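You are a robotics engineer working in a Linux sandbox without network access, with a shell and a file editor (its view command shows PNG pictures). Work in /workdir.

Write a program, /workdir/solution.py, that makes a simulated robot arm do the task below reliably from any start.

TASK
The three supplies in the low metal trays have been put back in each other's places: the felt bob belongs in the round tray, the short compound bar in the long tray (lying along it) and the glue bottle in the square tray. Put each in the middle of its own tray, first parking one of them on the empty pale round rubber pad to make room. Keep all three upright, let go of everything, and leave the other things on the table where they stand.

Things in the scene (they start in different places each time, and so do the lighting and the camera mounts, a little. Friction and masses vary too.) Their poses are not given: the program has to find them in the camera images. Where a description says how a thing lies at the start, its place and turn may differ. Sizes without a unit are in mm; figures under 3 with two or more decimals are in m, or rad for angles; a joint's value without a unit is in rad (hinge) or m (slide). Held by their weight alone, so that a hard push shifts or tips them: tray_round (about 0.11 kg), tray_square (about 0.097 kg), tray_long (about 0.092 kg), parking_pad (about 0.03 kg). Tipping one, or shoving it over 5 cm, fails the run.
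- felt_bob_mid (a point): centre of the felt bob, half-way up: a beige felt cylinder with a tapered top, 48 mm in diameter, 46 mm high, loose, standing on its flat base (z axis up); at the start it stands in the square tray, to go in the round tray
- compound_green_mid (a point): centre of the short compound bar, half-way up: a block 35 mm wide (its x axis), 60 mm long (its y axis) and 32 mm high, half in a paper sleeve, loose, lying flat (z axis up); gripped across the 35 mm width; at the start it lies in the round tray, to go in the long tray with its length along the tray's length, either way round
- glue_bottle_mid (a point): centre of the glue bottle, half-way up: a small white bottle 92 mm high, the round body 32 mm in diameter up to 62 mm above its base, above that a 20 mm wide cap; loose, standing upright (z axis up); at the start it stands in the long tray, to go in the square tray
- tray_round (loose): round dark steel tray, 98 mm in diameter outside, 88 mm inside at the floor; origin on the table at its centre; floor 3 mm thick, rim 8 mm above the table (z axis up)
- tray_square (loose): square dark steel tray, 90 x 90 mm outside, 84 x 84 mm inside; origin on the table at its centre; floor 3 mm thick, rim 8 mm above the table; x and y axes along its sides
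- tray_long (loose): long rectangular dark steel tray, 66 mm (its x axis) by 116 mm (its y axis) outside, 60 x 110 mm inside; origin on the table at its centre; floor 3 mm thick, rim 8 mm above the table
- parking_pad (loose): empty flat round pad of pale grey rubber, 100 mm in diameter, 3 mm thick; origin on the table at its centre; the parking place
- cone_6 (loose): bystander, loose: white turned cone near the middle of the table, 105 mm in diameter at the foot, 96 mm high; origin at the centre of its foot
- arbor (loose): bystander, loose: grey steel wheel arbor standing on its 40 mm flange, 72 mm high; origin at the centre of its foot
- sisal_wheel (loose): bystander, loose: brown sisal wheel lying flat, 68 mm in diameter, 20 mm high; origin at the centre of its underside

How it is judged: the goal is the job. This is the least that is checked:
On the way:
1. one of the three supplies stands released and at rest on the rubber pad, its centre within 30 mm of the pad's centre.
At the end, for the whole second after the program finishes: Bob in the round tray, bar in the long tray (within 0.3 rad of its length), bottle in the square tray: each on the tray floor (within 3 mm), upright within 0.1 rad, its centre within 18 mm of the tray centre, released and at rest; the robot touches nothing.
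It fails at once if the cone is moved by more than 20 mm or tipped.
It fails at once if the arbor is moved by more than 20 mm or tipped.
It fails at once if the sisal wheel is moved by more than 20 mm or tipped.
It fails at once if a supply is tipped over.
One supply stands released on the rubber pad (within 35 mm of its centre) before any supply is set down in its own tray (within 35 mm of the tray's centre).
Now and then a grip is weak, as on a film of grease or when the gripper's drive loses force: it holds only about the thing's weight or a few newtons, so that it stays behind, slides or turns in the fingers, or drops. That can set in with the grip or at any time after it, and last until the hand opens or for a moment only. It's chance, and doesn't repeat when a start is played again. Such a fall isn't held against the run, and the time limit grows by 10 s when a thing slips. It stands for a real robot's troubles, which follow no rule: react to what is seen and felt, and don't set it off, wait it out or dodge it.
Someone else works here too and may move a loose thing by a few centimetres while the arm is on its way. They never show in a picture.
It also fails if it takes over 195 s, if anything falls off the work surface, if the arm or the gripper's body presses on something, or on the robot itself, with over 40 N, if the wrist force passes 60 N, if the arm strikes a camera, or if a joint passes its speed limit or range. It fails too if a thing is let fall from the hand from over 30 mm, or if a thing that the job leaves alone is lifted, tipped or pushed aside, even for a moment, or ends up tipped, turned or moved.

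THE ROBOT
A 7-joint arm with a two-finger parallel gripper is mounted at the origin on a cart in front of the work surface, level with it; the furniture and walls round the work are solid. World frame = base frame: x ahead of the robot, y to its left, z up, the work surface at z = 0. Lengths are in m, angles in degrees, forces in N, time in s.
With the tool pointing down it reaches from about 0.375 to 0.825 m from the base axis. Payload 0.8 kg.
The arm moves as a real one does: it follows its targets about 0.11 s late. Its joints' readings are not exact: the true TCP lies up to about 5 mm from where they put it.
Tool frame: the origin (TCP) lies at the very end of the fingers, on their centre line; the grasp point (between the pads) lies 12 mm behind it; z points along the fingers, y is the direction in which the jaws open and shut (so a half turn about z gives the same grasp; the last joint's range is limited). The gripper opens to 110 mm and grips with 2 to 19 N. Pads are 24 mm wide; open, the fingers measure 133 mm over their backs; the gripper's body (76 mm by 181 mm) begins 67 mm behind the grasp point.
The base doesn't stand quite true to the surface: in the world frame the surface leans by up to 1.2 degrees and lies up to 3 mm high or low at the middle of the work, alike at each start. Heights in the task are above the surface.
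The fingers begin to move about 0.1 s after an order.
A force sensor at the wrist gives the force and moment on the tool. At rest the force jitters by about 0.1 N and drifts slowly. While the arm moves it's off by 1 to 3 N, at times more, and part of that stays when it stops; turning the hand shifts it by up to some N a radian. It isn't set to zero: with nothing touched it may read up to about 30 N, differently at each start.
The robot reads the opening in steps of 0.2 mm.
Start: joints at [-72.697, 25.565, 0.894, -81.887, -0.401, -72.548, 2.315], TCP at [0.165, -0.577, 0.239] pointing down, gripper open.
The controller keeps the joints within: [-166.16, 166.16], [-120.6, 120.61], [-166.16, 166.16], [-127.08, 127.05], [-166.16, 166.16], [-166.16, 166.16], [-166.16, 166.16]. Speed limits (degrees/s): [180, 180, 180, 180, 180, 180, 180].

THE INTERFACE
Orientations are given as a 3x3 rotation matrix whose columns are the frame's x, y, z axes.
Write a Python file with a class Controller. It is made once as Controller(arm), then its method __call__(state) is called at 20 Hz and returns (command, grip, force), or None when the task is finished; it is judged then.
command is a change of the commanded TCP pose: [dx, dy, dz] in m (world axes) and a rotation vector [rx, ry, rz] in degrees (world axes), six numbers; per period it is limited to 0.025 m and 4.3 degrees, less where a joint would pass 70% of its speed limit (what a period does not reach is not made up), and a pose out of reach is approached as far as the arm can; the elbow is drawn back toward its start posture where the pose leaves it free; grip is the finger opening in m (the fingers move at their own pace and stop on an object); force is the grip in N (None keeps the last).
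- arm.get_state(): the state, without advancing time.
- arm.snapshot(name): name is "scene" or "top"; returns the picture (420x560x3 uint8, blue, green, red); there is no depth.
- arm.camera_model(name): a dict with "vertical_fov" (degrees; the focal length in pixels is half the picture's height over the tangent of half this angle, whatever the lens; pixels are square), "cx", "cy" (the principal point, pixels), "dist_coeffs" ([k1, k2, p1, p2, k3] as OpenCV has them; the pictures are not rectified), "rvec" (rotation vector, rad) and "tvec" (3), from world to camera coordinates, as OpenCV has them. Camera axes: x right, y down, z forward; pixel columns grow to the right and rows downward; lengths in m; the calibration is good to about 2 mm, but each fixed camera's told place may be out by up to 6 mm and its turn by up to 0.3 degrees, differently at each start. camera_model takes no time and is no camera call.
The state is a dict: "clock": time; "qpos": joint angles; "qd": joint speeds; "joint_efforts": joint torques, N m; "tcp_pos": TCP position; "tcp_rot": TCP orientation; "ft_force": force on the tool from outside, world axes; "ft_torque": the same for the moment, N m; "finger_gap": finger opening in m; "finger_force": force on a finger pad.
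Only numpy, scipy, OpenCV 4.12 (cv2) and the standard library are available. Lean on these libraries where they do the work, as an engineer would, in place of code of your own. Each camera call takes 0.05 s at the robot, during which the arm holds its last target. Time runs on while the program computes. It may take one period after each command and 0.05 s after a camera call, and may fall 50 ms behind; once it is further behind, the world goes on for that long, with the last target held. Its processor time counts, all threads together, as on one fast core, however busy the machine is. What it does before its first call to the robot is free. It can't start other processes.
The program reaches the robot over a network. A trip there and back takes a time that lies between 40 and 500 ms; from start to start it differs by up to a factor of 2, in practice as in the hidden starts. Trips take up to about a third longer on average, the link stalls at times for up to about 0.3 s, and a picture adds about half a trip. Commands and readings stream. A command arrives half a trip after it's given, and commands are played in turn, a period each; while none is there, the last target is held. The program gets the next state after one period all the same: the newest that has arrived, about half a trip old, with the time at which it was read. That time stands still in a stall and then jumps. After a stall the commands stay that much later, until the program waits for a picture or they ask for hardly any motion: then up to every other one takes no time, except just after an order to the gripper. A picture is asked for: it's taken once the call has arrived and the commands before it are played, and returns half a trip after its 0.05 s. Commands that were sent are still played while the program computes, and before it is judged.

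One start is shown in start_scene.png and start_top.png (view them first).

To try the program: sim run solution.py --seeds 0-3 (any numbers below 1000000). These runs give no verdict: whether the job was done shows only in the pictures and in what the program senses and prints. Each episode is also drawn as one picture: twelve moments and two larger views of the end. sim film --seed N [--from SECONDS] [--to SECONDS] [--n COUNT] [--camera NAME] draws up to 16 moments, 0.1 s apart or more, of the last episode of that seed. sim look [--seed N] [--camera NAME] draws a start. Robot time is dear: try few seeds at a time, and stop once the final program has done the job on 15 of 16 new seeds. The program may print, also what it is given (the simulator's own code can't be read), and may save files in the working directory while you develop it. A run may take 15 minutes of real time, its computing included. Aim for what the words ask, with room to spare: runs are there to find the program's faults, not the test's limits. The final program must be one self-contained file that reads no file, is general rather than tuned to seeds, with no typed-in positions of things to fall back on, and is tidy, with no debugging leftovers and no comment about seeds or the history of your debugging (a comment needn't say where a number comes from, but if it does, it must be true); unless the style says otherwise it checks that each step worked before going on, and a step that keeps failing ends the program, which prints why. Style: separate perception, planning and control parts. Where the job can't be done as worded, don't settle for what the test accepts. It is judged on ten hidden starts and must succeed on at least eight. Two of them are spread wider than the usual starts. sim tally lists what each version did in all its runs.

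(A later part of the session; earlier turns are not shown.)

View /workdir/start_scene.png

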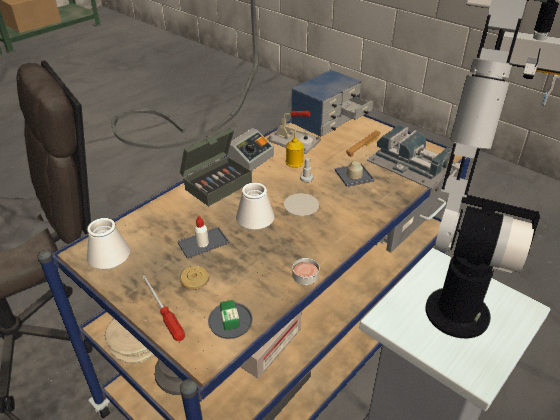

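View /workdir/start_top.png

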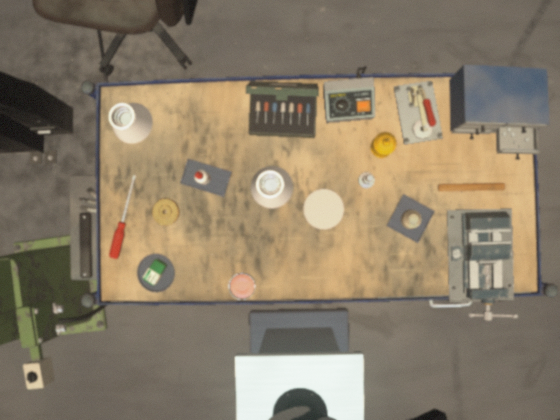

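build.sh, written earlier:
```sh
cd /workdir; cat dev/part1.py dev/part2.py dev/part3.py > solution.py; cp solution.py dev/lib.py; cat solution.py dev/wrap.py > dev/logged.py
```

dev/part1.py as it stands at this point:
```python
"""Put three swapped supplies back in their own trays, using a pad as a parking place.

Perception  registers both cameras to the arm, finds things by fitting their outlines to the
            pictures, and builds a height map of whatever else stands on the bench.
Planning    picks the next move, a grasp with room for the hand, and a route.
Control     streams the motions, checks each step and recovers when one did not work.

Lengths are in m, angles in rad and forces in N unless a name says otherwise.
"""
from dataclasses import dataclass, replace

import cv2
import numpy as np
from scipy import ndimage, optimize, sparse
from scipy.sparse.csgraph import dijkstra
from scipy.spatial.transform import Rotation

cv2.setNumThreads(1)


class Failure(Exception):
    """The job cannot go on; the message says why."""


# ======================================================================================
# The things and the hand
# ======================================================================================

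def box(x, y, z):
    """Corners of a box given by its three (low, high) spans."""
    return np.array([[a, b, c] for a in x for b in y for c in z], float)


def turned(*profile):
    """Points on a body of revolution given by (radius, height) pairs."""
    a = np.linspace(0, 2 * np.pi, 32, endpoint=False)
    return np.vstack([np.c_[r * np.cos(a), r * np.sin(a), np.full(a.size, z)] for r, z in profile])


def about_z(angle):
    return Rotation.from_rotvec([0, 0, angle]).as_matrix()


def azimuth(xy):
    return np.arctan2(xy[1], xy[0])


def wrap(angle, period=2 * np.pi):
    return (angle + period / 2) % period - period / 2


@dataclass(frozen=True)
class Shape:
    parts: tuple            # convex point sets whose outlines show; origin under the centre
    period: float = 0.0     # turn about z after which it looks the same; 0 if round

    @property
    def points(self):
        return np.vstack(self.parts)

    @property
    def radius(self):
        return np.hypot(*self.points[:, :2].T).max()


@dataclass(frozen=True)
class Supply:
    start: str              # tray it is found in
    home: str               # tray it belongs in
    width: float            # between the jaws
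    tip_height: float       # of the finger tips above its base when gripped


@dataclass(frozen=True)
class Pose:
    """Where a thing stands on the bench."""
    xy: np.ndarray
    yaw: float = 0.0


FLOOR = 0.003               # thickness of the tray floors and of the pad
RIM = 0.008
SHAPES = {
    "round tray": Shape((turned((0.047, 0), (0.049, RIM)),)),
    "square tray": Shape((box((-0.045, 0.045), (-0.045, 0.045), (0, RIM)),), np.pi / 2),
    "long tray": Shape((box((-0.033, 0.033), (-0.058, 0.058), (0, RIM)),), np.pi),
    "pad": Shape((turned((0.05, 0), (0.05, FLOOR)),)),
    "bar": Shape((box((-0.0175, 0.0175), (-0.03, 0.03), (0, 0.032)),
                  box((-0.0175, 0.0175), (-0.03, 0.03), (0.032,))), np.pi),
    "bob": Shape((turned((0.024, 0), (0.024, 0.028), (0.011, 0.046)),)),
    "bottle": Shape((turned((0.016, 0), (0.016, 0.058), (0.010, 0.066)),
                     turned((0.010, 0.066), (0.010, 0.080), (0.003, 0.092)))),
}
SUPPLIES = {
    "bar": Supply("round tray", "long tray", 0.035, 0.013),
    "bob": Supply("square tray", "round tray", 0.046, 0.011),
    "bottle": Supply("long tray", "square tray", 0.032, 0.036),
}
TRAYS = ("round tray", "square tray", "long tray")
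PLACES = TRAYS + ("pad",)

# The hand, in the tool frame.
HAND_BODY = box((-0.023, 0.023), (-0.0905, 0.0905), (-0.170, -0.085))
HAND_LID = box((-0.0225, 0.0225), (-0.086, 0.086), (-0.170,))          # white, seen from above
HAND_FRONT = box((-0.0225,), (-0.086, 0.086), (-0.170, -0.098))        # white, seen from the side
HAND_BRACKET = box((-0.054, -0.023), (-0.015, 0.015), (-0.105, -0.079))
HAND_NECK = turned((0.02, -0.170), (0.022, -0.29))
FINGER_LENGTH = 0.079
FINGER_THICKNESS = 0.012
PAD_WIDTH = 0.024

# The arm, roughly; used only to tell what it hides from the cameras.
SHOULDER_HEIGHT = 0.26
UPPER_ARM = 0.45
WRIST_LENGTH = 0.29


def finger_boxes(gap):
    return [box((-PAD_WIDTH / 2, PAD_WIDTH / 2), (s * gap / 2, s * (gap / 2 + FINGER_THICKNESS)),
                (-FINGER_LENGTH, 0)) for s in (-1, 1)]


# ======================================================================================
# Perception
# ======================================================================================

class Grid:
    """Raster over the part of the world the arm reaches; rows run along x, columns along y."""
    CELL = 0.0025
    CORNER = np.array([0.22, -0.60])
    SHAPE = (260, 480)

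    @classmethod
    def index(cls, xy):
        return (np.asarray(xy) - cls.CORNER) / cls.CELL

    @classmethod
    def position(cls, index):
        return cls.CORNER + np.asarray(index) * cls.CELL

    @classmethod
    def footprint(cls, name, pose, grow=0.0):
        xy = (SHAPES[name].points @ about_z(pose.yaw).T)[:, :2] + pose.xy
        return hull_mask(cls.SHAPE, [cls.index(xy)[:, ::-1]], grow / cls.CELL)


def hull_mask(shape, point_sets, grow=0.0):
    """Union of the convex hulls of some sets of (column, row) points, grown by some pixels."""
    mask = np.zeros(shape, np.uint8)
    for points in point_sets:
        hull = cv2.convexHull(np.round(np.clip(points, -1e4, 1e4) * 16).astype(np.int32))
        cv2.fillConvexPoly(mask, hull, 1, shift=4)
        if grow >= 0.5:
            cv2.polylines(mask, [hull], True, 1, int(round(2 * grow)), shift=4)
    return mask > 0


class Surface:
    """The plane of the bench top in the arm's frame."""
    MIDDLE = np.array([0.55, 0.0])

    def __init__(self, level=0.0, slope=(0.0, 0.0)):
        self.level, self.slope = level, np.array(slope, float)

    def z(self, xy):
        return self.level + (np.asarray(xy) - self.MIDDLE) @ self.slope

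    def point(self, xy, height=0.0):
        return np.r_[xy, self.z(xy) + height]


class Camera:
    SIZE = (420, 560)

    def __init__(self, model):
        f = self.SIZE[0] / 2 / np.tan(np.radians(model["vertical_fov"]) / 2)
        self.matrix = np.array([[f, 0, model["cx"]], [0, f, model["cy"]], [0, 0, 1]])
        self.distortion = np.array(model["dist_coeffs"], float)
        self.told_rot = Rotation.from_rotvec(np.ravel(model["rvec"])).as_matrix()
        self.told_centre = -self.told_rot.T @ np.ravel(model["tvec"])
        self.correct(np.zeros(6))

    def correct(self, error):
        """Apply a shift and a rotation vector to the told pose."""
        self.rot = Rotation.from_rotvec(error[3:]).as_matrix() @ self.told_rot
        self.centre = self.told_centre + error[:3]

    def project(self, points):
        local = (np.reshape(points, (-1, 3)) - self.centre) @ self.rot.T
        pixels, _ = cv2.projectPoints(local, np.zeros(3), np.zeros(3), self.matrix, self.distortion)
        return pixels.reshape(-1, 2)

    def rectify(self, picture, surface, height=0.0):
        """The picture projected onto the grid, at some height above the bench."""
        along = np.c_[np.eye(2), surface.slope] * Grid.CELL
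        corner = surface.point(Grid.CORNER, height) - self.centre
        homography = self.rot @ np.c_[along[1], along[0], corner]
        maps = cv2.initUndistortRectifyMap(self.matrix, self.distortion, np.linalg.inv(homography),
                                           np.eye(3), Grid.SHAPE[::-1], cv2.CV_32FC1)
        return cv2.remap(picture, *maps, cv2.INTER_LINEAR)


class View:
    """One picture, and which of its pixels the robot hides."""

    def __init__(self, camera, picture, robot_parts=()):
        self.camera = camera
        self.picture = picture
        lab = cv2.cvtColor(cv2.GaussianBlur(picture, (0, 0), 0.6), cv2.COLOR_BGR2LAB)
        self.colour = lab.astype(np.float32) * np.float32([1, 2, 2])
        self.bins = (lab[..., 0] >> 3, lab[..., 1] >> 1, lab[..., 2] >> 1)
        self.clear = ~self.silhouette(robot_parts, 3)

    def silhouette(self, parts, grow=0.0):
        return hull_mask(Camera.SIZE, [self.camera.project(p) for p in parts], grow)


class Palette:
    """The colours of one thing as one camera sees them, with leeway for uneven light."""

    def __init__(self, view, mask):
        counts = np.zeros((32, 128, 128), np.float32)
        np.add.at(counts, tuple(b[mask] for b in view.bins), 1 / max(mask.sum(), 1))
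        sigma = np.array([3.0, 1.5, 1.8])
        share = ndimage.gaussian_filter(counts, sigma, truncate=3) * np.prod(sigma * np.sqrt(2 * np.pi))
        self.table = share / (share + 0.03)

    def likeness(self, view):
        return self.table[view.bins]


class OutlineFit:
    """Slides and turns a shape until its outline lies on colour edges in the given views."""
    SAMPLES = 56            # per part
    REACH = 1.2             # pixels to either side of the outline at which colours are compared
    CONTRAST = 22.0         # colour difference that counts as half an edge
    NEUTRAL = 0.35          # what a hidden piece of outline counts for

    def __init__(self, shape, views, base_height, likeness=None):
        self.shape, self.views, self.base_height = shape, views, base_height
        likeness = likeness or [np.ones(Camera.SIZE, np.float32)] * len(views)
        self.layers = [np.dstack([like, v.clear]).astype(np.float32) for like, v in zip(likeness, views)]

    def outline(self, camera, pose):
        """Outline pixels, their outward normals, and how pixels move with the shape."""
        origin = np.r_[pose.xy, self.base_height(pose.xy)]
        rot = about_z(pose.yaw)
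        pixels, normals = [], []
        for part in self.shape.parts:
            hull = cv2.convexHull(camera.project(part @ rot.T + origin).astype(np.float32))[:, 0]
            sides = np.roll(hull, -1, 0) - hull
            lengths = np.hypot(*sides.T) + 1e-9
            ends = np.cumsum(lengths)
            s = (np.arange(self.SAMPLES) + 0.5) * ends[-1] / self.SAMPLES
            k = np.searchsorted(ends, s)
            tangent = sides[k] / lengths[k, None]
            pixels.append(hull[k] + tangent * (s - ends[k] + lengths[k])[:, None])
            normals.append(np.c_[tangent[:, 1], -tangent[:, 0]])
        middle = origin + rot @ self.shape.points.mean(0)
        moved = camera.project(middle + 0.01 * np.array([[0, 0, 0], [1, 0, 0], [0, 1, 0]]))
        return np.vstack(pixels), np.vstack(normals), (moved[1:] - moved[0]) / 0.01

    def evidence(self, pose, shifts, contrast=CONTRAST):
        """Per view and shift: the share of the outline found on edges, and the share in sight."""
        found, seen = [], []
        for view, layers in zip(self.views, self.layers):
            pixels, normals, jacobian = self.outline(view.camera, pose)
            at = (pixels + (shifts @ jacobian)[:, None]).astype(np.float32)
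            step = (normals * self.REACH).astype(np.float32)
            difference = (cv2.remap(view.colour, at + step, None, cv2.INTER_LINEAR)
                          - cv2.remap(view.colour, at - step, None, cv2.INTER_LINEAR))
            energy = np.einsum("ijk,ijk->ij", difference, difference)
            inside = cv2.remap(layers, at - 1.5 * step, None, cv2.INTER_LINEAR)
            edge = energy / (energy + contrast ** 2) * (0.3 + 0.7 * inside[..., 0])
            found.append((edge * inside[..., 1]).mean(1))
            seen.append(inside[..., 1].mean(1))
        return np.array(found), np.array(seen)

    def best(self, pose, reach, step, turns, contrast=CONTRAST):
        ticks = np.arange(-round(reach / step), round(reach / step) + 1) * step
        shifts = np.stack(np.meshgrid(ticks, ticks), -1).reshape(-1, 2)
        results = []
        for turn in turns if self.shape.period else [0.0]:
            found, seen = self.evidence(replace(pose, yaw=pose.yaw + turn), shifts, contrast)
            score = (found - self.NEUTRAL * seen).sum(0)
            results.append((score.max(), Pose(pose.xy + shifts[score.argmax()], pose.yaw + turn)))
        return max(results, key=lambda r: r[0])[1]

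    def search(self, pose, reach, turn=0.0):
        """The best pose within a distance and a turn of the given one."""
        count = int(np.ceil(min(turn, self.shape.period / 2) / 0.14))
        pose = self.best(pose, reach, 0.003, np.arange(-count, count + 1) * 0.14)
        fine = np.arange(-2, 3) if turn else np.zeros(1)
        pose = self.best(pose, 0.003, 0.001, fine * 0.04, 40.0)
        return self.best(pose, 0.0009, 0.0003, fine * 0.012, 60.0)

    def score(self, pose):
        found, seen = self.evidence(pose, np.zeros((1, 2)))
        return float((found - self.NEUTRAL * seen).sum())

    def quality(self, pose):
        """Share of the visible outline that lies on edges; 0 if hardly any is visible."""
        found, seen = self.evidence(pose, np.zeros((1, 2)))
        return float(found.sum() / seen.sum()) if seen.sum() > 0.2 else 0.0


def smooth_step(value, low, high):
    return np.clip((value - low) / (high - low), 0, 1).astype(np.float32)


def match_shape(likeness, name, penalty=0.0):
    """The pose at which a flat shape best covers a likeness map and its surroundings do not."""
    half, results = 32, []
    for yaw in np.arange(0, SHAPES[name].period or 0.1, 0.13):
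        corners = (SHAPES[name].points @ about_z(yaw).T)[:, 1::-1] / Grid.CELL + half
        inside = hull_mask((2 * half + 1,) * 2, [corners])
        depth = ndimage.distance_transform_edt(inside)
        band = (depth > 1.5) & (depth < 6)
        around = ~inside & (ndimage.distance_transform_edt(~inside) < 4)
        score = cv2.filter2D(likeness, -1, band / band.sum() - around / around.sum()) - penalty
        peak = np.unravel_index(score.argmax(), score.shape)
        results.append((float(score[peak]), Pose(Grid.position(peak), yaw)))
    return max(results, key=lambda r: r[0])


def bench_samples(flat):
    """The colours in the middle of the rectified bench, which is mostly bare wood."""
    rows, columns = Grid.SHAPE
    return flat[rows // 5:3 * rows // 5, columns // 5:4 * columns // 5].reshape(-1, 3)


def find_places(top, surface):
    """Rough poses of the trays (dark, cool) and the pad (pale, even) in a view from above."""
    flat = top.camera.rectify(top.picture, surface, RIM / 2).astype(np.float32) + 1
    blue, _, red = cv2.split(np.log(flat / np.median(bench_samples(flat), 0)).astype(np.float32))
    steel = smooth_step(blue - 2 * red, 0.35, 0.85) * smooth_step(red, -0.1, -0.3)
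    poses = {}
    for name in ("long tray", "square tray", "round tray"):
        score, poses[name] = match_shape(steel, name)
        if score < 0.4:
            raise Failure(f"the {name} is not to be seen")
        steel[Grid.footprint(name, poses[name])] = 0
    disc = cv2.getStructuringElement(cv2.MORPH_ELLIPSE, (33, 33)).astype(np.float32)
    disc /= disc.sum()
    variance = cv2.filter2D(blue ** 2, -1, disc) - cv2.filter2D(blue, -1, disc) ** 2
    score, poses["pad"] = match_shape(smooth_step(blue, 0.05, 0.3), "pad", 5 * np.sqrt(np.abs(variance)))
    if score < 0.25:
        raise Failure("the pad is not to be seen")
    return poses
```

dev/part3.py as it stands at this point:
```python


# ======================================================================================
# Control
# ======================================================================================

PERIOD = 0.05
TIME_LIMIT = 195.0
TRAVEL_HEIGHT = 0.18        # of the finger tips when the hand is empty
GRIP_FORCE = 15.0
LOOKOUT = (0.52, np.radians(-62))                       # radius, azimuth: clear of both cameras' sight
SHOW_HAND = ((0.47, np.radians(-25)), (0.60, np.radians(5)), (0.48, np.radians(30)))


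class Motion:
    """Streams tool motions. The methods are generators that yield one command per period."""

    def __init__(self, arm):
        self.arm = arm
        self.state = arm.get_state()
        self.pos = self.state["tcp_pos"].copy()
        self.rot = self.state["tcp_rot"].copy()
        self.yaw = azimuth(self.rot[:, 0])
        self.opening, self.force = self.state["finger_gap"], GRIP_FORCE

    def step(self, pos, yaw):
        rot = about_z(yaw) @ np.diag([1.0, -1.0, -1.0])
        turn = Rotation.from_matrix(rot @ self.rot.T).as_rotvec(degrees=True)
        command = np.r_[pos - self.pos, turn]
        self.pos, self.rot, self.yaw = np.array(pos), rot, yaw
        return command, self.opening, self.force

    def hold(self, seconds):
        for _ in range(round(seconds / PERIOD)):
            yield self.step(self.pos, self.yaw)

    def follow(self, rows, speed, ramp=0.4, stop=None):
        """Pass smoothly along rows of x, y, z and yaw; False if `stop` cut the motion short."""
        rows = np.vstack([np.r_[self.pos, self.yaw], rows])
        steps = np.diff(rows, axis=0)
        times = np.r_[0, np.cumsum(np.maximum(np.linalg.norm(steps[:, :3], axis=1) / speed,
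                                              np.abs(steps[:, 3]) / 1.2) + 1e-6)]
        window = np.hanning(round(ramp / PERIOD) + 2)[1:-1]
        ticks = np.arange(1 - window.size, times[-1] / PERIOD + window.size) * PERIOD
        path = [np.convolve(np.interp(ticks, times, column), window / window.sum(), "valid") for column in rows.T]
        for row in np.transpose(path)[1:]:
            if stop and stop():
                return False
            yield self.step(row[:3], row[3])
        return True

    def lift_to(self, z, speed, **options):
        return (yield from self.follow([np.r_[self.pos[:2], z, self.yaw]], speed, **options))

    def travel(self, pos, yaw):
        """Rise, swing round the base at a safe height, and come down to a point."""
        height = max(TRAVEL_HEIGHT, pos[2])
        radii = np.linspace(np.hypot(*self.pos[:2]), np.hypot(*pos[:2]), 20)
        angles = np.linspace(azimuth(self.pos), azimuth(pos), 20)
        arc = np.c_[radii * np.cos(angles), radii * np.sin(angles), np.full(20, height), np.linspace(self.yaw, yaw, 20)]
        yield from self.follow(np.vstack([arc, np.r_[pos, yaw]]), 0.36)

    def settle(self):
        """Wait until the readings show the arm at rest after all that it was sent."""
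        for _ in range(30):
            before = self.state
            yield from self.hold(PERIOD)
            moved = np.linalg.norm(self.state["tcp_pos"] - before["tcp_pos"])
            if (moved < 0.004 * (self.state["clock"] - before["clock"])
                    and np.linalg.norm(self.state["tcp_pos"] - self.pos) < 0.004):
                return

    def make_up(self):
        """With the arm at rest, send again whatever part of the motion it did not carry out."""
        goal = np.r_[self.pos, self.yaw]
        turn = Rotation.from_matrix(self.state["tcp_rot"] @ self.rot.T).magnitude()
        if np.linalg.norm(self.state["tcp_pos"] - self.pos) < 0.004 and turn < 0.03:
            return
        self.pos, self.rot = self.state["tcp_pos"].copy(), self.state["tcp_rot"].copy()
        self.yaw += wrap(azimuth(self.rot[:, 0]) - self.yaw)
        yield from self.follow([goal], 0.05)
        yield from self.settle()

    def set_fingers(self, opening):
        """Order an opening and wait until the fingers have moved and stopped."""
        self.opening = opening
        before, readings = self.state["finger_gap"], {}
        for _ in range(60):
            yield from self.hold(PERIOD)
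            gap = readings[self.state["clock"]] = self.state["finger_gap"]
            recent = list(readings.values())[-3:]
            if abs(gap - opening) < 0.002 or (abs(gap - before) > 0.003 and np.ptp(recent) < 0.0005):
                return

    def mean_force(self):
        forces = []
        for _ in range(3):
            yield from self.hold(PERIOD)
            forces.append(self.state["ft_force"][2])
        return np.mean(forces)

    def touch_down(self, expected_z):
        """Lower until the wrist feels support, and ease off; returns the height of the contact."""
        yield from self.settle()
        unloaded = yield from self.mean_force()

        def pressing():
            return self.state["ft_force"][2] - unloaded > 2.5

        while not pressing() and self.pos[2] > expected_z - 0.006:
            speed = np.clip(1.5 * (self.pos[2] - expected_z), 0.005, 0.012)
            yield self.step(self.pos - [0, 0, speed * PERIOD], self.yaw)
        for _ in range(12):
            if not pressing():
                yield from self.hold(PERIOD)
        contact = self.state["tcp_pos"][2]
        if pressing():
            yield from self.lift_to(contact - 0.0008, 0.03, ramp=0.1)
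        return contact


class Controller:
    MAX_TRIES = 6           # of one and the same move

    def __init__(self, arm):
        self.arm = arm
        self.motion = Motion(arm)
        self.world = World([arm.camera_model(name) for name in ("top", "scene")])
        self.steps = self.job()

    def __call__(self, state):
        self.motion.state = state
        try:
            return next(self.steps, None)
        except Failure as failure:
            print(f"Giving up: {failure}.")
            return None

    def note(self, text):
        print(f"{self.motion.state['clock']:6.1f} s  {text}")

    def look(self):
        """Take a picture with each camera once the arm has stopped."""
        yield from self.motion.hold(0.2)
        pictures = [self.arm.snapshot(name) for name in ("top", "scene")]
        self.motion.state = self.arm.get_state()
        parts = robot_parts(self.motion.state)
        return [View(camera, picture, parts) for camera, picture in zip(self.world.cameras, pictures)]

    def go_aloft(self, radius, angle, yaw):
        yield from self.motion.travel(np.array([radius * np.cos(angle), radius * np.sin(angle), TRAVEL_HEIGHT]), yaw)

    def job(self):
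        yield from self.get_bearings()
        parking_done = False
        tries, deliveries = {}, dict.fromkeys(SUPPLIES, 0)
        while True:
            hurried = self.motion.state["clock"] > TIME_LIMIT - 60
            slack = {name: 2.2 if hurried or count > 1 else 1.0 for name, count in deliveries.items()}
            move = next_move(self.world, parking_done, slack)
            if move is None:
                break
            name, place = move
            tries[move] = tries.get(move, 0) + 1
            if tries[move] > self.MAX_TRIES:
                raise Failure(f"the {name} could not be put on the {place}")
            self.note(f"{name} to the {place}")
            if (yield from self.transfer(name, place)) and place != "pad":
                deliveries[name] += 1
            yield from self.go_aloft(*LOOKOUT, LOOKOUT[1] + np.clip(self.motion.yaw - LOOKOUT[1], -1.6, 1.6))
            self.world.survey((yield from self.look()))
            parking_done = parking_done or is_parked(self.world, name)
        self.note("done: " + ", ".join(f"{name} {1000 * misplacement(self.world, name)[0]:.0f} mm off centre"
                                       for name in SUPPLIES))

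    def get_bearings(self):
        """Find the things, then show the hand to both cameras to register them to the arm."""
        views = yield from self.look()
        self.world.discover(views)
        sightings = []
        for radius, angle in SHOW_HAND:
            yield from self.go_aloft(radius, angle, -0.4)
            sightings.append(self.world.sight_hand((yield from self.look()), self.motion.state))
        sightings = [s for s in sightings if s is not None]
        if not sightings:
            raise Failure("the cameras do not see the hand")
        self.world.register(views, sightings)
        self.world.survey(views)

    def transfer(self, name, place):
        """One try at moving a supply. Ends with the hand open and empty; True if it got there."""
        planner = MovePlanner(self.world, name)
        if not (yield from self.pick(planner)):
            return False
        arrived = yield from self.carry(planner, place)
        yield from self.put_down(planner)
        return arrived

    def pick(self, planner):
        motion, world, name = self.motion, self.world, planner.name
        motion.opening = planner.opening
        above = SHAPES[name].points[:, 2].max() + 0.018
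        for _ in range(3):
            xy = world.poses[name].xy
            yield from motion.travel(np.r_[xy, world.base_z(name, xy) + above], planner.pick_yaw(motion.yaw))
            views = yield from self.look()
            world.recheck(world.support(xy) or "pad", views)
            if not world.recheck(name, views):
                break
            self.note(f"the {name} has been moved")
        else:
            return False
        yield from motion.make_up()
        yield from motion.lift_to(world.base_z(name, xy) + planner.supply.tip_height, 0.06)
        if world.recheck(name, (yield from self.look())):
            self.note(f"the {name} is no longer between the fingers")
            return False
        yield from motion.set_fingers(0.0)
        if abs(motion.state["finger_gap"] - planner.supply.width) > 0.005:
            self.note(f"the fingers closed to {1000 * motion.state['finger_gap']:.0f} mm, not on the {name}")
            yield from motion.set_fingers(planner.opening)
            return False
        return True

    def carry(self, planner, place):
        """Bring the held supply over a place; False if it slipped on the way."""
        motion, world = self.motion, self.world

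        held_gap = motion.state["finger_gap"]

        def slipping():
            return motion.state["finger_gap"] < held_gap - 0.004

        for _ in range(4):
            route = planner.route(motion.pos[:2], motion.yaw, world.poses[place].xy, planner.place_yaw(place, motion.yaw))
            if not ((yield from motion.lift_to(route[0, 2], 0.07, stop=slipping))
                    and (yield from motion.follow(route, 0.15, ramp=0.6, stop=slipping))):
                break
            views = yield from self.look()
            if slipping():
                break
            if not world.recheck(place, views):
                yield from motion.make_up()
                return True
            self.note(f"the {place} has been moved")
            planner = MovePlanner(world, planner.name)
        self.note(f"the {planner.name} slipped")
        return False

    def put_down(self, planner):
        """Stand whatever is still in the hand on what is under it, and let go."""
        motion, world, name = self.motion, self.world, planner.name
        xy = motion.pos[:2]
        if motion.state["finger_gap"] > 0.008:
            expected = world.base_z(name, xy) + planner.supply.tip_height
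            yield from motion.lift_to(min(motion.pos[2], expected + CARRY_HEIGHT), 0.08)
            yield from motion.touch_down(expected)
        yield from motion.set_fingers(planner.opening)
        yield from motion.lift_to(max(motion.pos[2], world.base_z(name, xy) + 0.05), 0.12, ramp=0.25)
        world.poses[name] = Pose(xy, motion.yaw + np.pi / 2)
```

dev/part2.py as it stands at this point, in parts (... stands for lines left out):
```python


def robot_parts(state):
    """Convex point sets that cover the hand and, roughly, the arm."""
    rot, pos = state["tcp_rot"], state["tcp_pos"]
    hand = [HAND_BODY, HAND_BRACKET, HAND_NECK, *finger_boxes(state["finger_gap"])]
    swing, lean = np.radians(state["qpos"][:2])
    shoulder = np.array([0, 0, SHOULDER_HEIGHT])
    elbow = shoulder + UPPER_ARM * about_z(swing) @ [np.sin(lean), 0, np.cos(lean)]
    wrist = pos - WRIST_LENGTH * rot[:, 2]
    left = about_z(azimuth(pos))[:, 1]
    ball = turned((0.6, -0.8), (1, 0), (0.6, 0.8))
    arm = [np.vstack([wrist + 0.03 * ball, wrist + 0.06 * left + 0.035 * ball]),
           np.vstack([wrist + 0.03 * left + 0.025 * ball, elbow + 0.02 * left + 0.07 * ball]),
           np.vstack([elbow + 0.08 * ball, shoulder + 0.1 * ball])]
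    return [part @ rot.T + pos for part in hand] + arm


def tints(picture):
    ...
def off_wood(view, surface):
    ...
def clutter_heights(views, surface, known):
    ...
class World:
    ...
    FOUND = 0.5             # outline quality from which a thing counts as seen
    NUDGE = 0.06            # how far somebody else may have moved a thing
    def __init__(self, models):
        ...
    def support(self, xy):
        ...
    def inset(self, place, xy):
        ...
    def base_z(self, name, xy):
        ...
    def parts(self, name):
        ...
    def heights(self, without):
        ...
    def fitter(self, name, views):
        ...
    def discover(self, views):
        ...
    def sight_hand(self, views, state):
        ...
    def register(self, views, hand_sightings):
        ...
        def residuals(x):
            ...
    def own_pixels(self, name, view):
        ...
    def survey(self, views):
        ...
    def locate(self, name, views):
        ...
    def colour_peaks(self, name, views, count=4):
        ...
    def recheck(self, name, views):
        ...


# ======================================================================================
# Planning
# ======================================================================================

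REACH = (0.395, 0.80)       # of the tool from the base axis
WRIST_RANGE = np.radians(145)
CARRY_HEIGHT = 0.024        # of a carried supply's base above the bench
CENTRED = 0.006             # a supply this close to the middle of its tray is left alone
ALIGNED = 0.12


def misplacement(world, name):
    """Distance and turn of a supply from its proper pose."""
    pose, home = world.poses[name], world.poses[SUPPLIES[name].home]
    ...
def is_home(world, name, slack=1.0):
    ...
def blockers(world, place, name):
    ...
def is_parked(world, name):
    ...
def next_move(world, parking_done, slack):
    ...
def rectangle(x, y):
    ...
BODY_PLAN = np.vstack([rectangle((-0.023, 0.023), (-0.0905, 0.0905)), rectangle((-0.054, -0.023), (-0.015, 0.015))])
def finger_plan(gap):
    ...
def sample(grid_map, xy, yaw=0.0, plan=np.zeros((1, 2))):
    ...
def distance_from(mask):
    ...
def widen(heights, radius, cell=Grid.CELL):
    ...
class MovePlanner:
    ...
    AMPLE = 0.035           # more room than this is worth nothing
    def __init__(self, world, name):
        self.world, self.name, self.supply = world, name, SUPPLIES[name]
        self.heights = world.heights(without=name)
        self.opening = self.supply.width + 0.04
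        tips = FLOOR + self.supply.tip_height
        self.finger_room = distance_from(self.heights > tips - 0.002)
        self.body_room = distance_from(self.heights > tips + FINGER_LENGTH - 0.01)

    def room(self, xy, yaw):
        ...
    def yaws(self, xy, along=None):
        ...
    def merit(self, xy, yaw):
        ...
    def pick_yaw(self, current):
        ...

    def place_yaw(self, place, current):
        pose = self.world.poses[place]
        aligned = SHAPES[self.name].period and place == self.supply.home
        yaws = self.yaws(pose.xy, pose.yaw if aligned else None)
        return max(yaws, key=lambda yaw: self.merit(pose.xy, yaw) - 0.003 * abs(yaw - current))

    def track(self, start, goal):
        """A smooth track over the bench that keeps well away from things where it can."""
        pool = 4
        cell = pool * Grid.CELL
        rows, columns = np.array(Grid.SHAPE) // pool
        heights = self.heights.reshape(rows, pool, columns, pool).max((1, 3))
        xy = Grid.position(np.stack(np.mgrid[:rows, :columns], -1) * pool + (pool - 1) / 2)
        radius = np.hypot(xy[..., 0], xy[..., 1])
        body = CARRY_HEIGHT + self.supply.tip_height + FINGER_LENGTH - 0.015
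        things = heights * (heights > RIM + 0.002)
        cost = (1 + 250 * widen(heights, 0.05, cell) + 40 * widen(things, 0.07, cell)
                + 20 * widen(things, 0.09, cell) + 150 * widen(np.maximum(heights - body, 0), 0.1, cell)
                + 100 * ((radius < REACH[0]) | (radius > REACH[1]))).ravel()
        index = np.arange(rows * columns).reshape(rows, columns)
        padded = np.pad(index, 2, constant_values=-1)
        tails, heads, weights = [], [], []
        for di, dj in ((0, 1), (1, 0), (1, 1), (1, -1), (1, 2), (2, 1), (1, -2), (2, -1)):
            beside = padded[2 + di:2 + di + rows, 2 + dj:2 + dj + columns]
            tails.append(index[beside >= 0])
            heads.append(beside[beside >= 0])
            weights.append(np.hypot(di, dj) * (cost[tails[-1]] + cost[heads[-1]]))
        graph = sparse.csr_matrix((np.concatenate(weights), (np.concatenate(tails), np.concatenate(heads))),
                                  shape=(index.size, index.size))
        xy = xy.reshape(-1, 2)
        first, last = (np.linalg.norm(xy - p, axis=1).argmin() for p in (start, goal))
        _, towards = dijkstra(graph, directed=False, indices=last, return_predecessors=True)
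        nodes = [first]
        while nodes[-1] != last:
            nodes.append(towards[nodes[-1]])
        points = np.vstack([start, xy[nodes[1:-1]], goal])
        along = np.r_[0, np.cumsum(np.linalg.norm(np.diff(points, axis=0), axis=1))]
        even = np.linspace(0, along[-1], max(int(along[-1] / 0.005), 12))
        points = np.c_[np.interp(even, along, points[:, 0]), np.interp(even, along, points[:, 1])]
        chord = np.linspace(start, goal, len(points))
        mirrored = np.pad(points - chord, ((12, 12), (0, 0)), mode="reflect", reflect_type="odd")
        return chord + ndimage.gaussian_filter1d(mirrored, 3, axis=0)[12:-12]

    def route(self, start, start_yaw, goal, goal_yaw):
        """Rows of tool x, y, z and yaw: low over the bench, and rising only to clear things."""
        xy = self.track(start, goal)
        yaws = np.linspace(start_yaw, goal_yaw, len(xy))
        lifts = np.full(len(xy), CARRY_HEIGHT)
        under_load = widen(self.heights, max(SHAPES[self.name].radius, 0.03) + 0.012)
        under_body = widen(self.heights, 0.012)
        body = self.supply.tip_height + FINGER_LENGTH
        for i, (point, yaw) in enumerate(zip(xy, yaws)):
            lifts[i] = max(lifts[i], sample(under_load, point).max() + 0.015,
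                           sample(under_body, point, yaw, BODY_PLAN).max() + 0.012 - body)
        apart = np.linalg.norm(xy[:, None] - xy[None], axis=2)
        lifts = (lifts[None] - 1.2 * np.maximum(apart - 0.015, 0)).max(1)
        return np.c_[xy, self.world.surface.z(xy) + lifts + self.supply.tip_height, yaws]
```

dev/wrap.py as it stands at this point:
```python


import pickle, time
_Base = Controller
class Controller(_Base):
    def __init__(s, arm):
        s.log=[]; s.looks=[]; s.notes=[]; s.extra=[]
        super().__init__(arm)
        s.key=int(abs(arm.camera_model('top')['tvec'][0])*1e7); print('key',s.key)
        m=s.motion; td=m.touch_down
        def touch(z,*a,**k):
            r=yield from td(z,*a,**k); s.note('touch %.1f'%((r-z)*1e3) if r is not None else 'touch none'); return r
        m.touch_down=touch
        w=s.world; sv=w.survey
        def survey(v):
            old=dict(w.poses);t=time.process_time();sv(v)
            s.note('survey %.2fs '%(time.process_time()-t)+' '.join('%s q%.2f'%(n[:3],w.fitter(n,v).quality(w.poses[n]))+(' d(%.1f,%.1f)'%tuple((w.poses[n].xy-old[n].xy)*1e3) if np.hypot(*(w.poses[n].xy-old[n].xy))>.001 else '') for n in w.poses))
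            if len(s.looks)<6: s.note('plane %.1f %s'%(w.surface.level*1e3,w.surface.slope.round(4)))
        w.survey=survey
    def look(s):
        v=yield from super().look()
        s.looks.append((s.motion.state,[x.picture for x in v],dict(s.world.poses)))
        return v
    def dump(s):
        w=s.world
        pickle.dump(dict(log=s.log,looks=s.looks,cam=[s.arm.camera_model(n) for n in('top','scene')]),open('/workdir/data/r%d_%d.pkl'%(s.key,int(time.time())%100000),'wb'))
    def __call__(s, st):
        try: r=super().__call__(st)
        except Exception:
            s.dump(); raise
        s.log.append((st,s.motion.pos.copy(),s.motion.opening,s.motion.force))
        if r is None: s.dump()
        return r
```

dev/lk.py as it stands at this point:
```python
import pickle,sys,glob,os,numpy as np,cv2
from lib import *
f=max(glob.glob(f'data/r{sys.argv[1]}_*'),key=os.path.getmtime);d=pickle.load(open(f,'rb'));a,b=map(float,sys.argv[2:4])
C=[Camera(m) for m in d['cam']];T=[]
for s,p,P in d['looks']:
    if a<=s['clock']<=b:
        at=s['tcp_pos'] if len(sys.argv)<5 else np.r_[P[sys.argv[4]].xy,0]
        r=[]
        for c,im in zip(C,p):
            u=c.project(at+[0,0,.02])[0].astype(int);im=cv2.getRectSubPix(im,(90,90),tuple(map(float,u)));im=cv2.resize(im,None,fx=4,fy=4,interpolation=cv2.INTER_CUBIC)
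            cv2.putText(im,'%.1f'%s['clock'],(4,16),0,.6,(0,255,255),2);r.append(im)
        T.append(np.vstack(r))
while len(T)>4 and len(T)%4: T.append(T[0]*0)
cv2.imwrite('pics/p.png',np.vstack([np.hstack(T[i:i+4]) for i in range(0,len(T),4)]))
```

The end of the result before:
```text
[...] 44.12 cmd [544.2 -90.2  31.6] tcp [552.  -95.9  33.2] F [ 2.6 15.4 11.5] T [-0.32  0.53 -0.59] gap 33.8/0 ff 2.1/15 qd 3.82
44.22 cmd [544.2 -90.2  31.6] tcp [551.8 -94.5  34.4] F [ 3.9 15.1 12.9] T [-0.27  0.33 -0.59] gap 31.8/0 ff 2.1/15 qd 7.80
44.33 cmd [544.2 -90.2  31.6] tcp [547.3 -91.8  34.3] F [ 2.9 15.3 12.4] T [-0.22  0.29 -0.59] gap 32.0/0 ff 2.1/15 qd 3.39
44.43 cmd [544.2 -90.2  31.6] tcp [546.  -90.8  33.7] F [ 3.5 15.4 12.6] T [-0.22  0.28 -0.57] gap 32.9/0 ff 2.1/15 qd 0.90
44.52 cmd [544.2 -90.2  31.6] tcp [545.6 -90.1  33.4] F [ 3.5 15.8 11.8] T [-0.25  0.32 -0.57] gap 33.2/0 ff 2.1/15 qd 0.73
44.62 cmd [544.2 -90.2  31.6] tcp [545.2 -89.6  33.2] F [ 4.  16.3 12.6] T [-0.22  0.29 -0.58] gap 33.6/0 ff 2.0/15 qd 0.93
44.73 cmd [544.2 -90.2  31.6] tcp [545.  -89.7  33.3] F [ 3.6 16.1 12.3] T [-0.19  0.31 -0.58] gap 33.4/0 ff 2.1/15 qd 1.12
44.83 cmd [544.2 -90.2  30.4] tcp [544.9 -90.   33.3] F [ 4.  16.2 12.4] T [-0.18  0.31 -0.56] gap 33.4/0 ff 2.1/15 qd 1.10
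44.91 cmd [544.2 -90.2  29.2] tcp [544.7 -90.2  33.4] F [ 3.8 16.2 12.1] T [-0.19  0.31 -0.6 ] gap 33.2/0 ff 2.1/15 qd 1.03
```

```bash
cd /workdir; python3 - <<'E'
s=open('dev/part1.py').read()
s=s.replace('''    tip_height: float       # of the finger tips above its base when gripped
''','''    shoulder: float         # height up to which it has that width
    tip_height: float       # of the finger tips above its base when gripped
''')
s=s.replace('0.035, 0.013)','0.035, 0.032, 0.013)').replace('0.046, 0.011)','0.046, 0.032, 0.011)').replace('0.032, 0.036)','0.032, 0.063, 0.045)')
s=s.replace('''        return np.hypot(*self.points[:, :2].T).max()
''','''        return np.hypot(*self.points[:, :2].T).max()

    @property
    def height(self):
        return self.points[:, 2].max()
''')
s=s.replace('''        """Share of the visible outline that lies on edges; 0 if hardly any is visible."""
        found, seen = self.evidence(pose, np.zeros((1, 2)))
        return float(found.sum() / seen.sum()) if seen.sum() > 0.2 else 0.0
''','''        """Share of the visible outline that lies on edges, in the view where that is largest."""
        found, seen = self.evidence(pose, np.zeros((1, 2)))
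        return float((found / np.maximum(seen, 0.25)).max())
''')
open('dev/part1.py','w').write(s)

s=open('dev/part2.py').read()
s=s.replace("SHAPES[name].points[:, 2].max()","SHAPES[name].height")
s=s.replace('''def robot_parts(state):
    """Convex point sets that cover the hand and, roughly, the arm."""''','''def robot_parts(state, load=None):
    """Convex point sets that cover the hand, any supply in it and, roughly, the arm."""''')
s=s.replace('''    swing, lean = np.radians''','''    if load:
        hanging = SHAPES[load].points - [0, 0, SUPPLIES[load].tip_height]
        hand.append(hanging[:, [1, 0, 2]] * [1, 1, -1])
    swing, lean = np.radians''')
s=s.replace("np.radians(145)","np.radians(135)")
s=s.replace("CARRY_HEIGHT = 0.024        # of a carried supply's base above the bench\n","")
s=s.replace('''        self.opening = self.supply.width + 0.04
''','''        self.opening = self.supply.width + 0.04
        # Height of the load's base on the way: low, so that a fall is harmless, but with the
        # finger tips high enough to pass over the supply once it has fallen instead of dragging it.
        self.lift = SHAPES[name].height + FLOOR + 0.005 - self.supply.tip_height
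''')
s=s.replace("body = CARRY_HEIGHT + self.supply","body = self.lift + self.supply").replace("np.full(len(xy), CARRY_HEIGHT)","np.full(len(xy), self.lift)")
s=s.replace('''    def track(self, start, goal):''','''    def sidestep(self, xy, yaw):
        """A spot a little way along the jaws' line, on the side where the hand's body has more room."""
        spots = [xy + side * 0.007 * about_z(yaw)[:2, 1] for side in (-1, 1)]
        return max(spots, key=lambda spot: np.sqrt(sample(self.body_room, spot, yaw, BODY_PLAN)).mean())

    def refuge(self, xy):
        """The nearest spot where the load can be stood flat: bare bench, or a free tray or pad."""
        clear = ((distance_from(self.heights > 0) > SHAPES[self.name].radius + 0.006)
                 & (self.finger_room > self.opening / 2 + 0.02) & (self.body_room > 0.1))
        spots = Grid.position(np.argwhere(clear))
        radii = np.hypot(*spots.T)
        spots = np.vstack([spots[(radii > REACH[0]) & (radii < REACH[1])]]
                          + [self.world.poses[p].xy for p in PLACES if not blockers(self.world, p, self.name)])
        return spots[np.linalg.norm(spots - xy, axis=1).argmin()]

    def track(self, start, goal):''')
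open('dev/part2.py','w').write(s)

s=open('dev/part3.py').read()
s=s.replace("GRIP_FORCE = 15.0","GRIP_FORCE = 18.0")
s=s.replace('''self.opening, self.force = self.state["finger_gap"], GRIP_FORCE''','''self.opening = self.state["finger_gap"]''').replace("return command, self.opening, self.force","return command, self.opening, GRIP_FORCE")
s=s.replace("def follow(self, rows, speed, ramp=0.4, stop=None):","def follow(self, rows, speed, turn_rate=1.2, ramp=0.4, stop=None):").replace("np.abs(steps[:, 3]) / 1.2)","np.abs(steps[:, 3]) / turn_rate)")
a=s.index("    def touch_down");b=s.index("class Controller")
s=s[:a]+'''    def feel_down(self, lowest, speed_at, stop=None):
        """Creep down to a height at the most. On contact, ease off and return True."""
        yield from self.settle()
        unloaded = yield from self.mean_force()

        def pressing():
            return self.state["ft_force"][2] - unloaded > 2.5

        read_at = None
        while not pressing() and self.pos[2] > lowest and not (stop and stop()):
            fresh, read_at = self.state["clock"] != read_at, self.state["clock"]
            yield self.step(self.pos - [0, 0, fresh * speed_at(self.pos[2]) * PERIOD], self.yaw)
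        for _ in range(12):
            if pressing():
                yield from self.lift_to(self.state["tcp_pos"][2] - 0.0008, 0.04, ramp=0.1)
                return True
            yield from self.hold(PERIOD)
        return False

    def is_empty(self):
        return self.state["finger_gap"] < 0.008


'''+s[b:]
s=s.replace("def look(self):","def look(self, load=None):").replace("robot_parts(self.motion.state)","robot_parts(self.motion.state, load)")
a=s.index("    def transfer")
s=s[:a]+'''    def transfer(self, name, place):
        """One try at moving a supply. Ends with the hand empty; True if the supply got there."""
        planner = yield from self.pick(name, place)
        if planner is None:
            return False
        arrived = yield from self.carry(planner, place)
        if not arrived:
            yield from self.rescue(planner)
        if not self.motion.is_empty():
            yield from self.put_down(planner)
        return arrived

    def lower(self, planner, z):
        """Go straight down; where room is tight, by feel, stepping aside from what is in the way."""
        motion = self.motion
        if planner.room(motion.pos[:2], motion.yaw) > 0.004:
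            yield from motion.lift_to(z, 0.06)
            return
        for _ in range(3):
            if not (yield from motion.feel_down(z, lambda _: 0.009)):
                return
            self.note("something is in the way of the hand")
            yield from motion.lift_to(motion.pos[2] + 0.005, 0.03)
            aside = planner.sidestep(motion.pos[:2], motion.yaw)
            yield from motion.follow([np.r_[aside, motion.pos[2], motion.yaw]], 0.03)
        raise Failure(f"there is no room for the hand to move the {planner.name}")

    def pick(self, name, place):
        """Grip a supply; returns the planner for its move, or None if the grip failed."""
        motion, world = self.motion, self.world
        planner = MovePlanner(world, name)
        motion.opening = planner.opening
        for _ in range(3):
            xy = world.poses[name].xy
            above = world.surface.point(xy, FLOOR + SHAPES[name].height + 0.018)
            yield from motion.travel(above, planner.pick_yaw(motion.yaw))
            views = yield from self.look()
            moved = [thing for thing in (world.support(xy), place, name) if thing and world.recheck(thing, views)]
            if moved:
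                self.note(f"the {' and the '.join(moved)} moved")
                planner = MovePlanner(world, name)
            if name not in moved:
                break
        else:
            return None
        yield from motion.make_up()
        yield from self.lower(planner, world.surface.z(xy) + FLOOR + planner.supply.tip_height)
        if world.recheck(name, (yield from self.look())):
            self.note(f"the {name} is no longer between the fingers")
            return None
        yield from motion.set_fingers(0.0)
        if abs(motion.state["finger_gap"] - planner.supply.width) > 0.005:
            self.note(f"the fingers closed to {1000 * motion.state['finger_gap']:.0f} mm, not on the {name}")
            yield from motion.set_fingers(planner.opening)
            return None
        return planner

    def haul(self, planner, goal, yaw, stop):
        """Take the load to a spot over the bench; False if `stop` cut that short."""
        motion = self.motion
        route = planner.route(motion.pos[:2], motion.yaw, goal, yaw)
        return ((yield from motion.lift_to(route[0, 2], 0.07, stop=stop))
                and (yield from motion.follow(route, 0.14, turn_rate=0.8, ramp=0.6, stop=stop)))

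    def carry(self, planner, place):
        """Bring the held supply over a place; False if the grip gave way."""
        motion, world = self.motion, self.world
        held_gap = motion.state["finger_gap"]

        def slipping():
            return motion.state["finger_gap"] < held_gap - 0.004 or motion.state["finger_force"] < 0.7 * GRIP_FORCE

        yield from motion.hold(0.1)
        for _ in range(4):
            if not (yield from self.haul(planner, world.poses[place].xy, planner.place_yaw(place, motion.yaw), slipping)):
                return False
            views = yield from self.look(planner.name)
            if slipping():
                return False
            if not world.recheck(place, views):
                yield from motion.make_up()
                return True
            self.note(f"the {place} moved")
            planner = MovePlanner(world, planner.name)
        return False

    def rescue(self, planner):
        """After a slip: note where the supply fell, or bring it over a spot where it can stand."""
        motion, world, name = self.motion, self.world, planner.name
        self.note(f"the grip on the {name} gave way")
        picked_at = world.poses[name].xy
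        world.poses[name] = Pose(motion.state["tcp_pos"][:2], motion.yaw + np.pi / 2)
        yield from motion.hold(0.3)
        yield from motion.settle()
        if not motion.is_empty() and np.hypot(*(motion.pos[:2] - picked_at)) > 0.006:
            yield from self.haul(planner, planner.refuge(motion.pos[:2]), motion.yaw, motion.is_empty)
            yield from motion.settle()

    def put_down(self, planner):
        """Stand the load on what is under it, however far it has slid in the fingers, and let go."""
        motion, world, name, supply = self.motion, self.world, planner.name, planner.supply
        base = world.base_z(name, motion.pos[:2])
        whole_width = motion.state["finger_gap"] > supply.width - 0.005
        highest_touch = base + (supply.shoulder if whole_width else SHAPES[name].height) + 0.002
        if motion.pos[2] > highest_touch + 0.005:
            yield from self.lower(planner, highest_touch)
        expected = base + supply.tip_height
        yield from motion.feel_down(expected - 0.004, lambda z: np.clip(1.5 * (z - expected), 0.005, 0.011), motion.is_empty)
        if not motion.is_empty():
            yield from motion.set_fingers(supply.width + 0.024)
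        world.poses[name] = Pose(motion.pos[:2], motion.yaw + np.pi / 2)
        yield from motion.lift_to(motion.pos[2] + 0.035, 0.1, ramp=0.25)
'''
open('dev/part3.py','w').write(s)
s=open('dev/wrap.py').read()
a=s.index("        m=s.motion; td");b=s.index("        w=s.world; sv")
s=s[:a]+'''        m=s.motion; td=m.feel_down
        def touch(z,*a,**k):
            r=yield from td(z,*a,**k); s.note('feel %s %.1f'%(r,(m.state['tcp_pos'][2]-z-.004)*1e3)); return r
        m.feel_down=touch
'''+s[b:]
s=s.replace("def look(s):","def look(s,load=None):").replace("super().look()","super().look(load)").replace("dict(s.world.poses))","dict(s.world.poses),load)").replace("s.motion.force","GRIP_FORCE")
open('dev/wrap.py','w').write(s)
E
sh dev/build.sh; sed -i 's/for s,p,P in/for s,p,P,*_ in/' dev/lk.py
cat > dev/t8.py <<'E'
# offline: false alarms and recovery rate of recheck / locate with wrong priors
import pickle,sys,glob,os,collections
from lib import *
from multiprocessing import Pool
def one(f):
  rng=np.random.default_rng(0);out=[]
  d=pickle.load(open(f,'rb'));L=d['looks'];W=World(d['cam'])
  def mk(l):
    s=l[0];g=s['finger_gap'];load=l[3] if len(l)>3 else (None if s['finger_force']<5 else 'bob' if g>.04 else 'bar' if g>.033 else 'bottle')
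    return [View(c,p,robot_parts(s,load)) for c,p in zip(W.cameras,l[1])],load
  V=mk(L[0])[0];W.discover(V);W.register(V,[W.sight_hand(mk(l)[0],l[0]) for l in L[1:4]]);W.survey(V)
  for i,l in enumerate(L[4:],4):
    v,load=mk(l);s=l[0]
    W.poses=dict(L[i+1][2]) if i+1<len(L) else dict(l[2])
    if s['tcp_pos'][1]<-.44:
      if i+1==len(L): W.survey(v)
      for n in W.poses:
        p=W.poses[n];F=W.fitter(n,v);p=F.search(p,.006,.1);q=F.quality(p)
        a=rng.uniform(0,7);W.poses[n]=Pose(p.xy+(.15 if n in SUPPLIES else .045)*np.array([np.cos(a),np.sin(a)]),p.yaw+1)
        try: e=np.hypot(*(W.locate(n,v).xy-p.xy))
        except Failure: e=9
        W.poses[n]=p;out.append(('locate',n,e,q,f,s['clock']))
    else:
      for n in W.poses:
        p=W.poses[n]
        if n==load or np.hypot(*(p.xy-s['tcp_pos'][:2]))>.045 or (not load and n in PLACES and s['tcp_pos'][2]<.04): continue
        F=W.fitter(n,v);p=F.search(p,.003);W.poses[n]=p;q=F.quality(p)
        out.append(('false',n,float(W.recheck(n,v)),q,f,s['clock']))
        for r in(.012,.025,.045):
          a=rng.uniform(0,7);W.poses[n]=Pose(p.xy+r*np.array([np.cos(a),np.sin(a)]),p.yaw+rng.uniform(-.3,.3));W.recheck(n,v)
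          out.append(('shift',n,np.hypot(*(W.poses[n].xy-p.xy)),q,f,s['clock']))
        W.poses[n]=p
  return out
R=sum(Pool(4).map(one,sorted(glob.glob('data/r*'),key=os.path.getmtime)[-int(sys.argv[1]):]),[])
G=collections.defaultdict(list)
for r in R:G[r[:2]].append(r[2:])
for k,v in sorted(G.items()):
  e=np.array([x[0] for x in v]);q=np.array([x[1] for x in v]);print(k,len(v),'bad',(e>.005).sum(),'q min %.2f med %.2f'%(q.min(),np.median(q)),[(round(x[0],3),round(x[1],2),x[2][6:12],round(x[3])) for x in v if x[0]>.005][:5])
E
OMP_NUM_THREADS=1 OPENBLAS_NUM_THREADS=1 python3 dev/t8.py 12 | sed 's/np.float64//g'
```

```text
('false', 'bar') 55 bad 0 q min 0.22 med 0.59 []
('false', 'bob') 26 bad 0 q min 0.42 med 0.54 []
('false', 'bottle') 24 bad 0 q min 0.52 med 0.59 []
('false', 'long tray') 31 bad 0 q min 0.72 med 0.78 []
('false', 'pad') 32 bad 0 q min 0.66 med 0.83 []
('false', 'round tray') 24 bad 0 q min 0.71 med 0.83 []
('false', 'square tray') 25 bad 0 q min 0.70 med 0.81 []
('locate', 'bar') 53 bad 0 q min 0.49 med 0.57 []
('locate', 'bob') 53 bad 0 q min 0.60 med 0.72 []
('locate', 'bottle') 53 bad 30 q min 0.57 med 0.64 [(9, 0.58, '302324', 32), (9, 0.57, '302324', 51), (9, 0.61, '302324', 76), (9, 0.62, '302324', 98), ((0.197), 0.68, '108836', 33)]
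('locate', 'long tray') 53 bad 0 q min 0.67 med 0.78 []
('locate', 'pad') 53 bad 0 q min 0.72 med 0.86 []
('locate', 'round tray') 53 bad 0 q min 0.75 med 0.82 []
('locate', 'square tray') 53 bad 0 q min 0.70 med 0.80 []
('shift', 'bar') 165 bad 41 q min 0.22 med 0.59 [((0.027), 0.57, '302324', 80), ((0.03), 0.61, '302324', 83), ((0.031), 0.61, '302324', 83), ((0.03), 0.61, '302324', 83), ((0.029), 0.59, '108836', 84)]
('shift', 'bob') 78 bad 10 q min 0.42 med 0.54 [((0.012), 0.6, '302324', 38), ((0.037), 0.48, '76507_', 39), ((0.037), 0.48, '76507_', 39), ((0.012), 0.5, '250836', 38), ((0.025), 0.5, '250836', 38)]
('shift', 'bottle') 72 bad 18 q min 0.52 med 0.59 [((0.012), 0.64, '302324', 59), ((0.027), 0.64, '302324', 59), ((0.027), 0.64, '302324', 59), ((0.012), 0.64, '329013', 68), ((0.012), 0.55, '44093_', 61)]
('shift', 'long tray') 93 bad 0 q min 0.72 med 0.78 []
('shift', 'pad') 96 bad 0 q min 0.66 med 0.83 []
('shift', 'round tray') 72 bad 0 q min 0.71 med 0.83 []
('shift', 'square tray') 75 bad 0 q min 0.70 med 0.81 []
```

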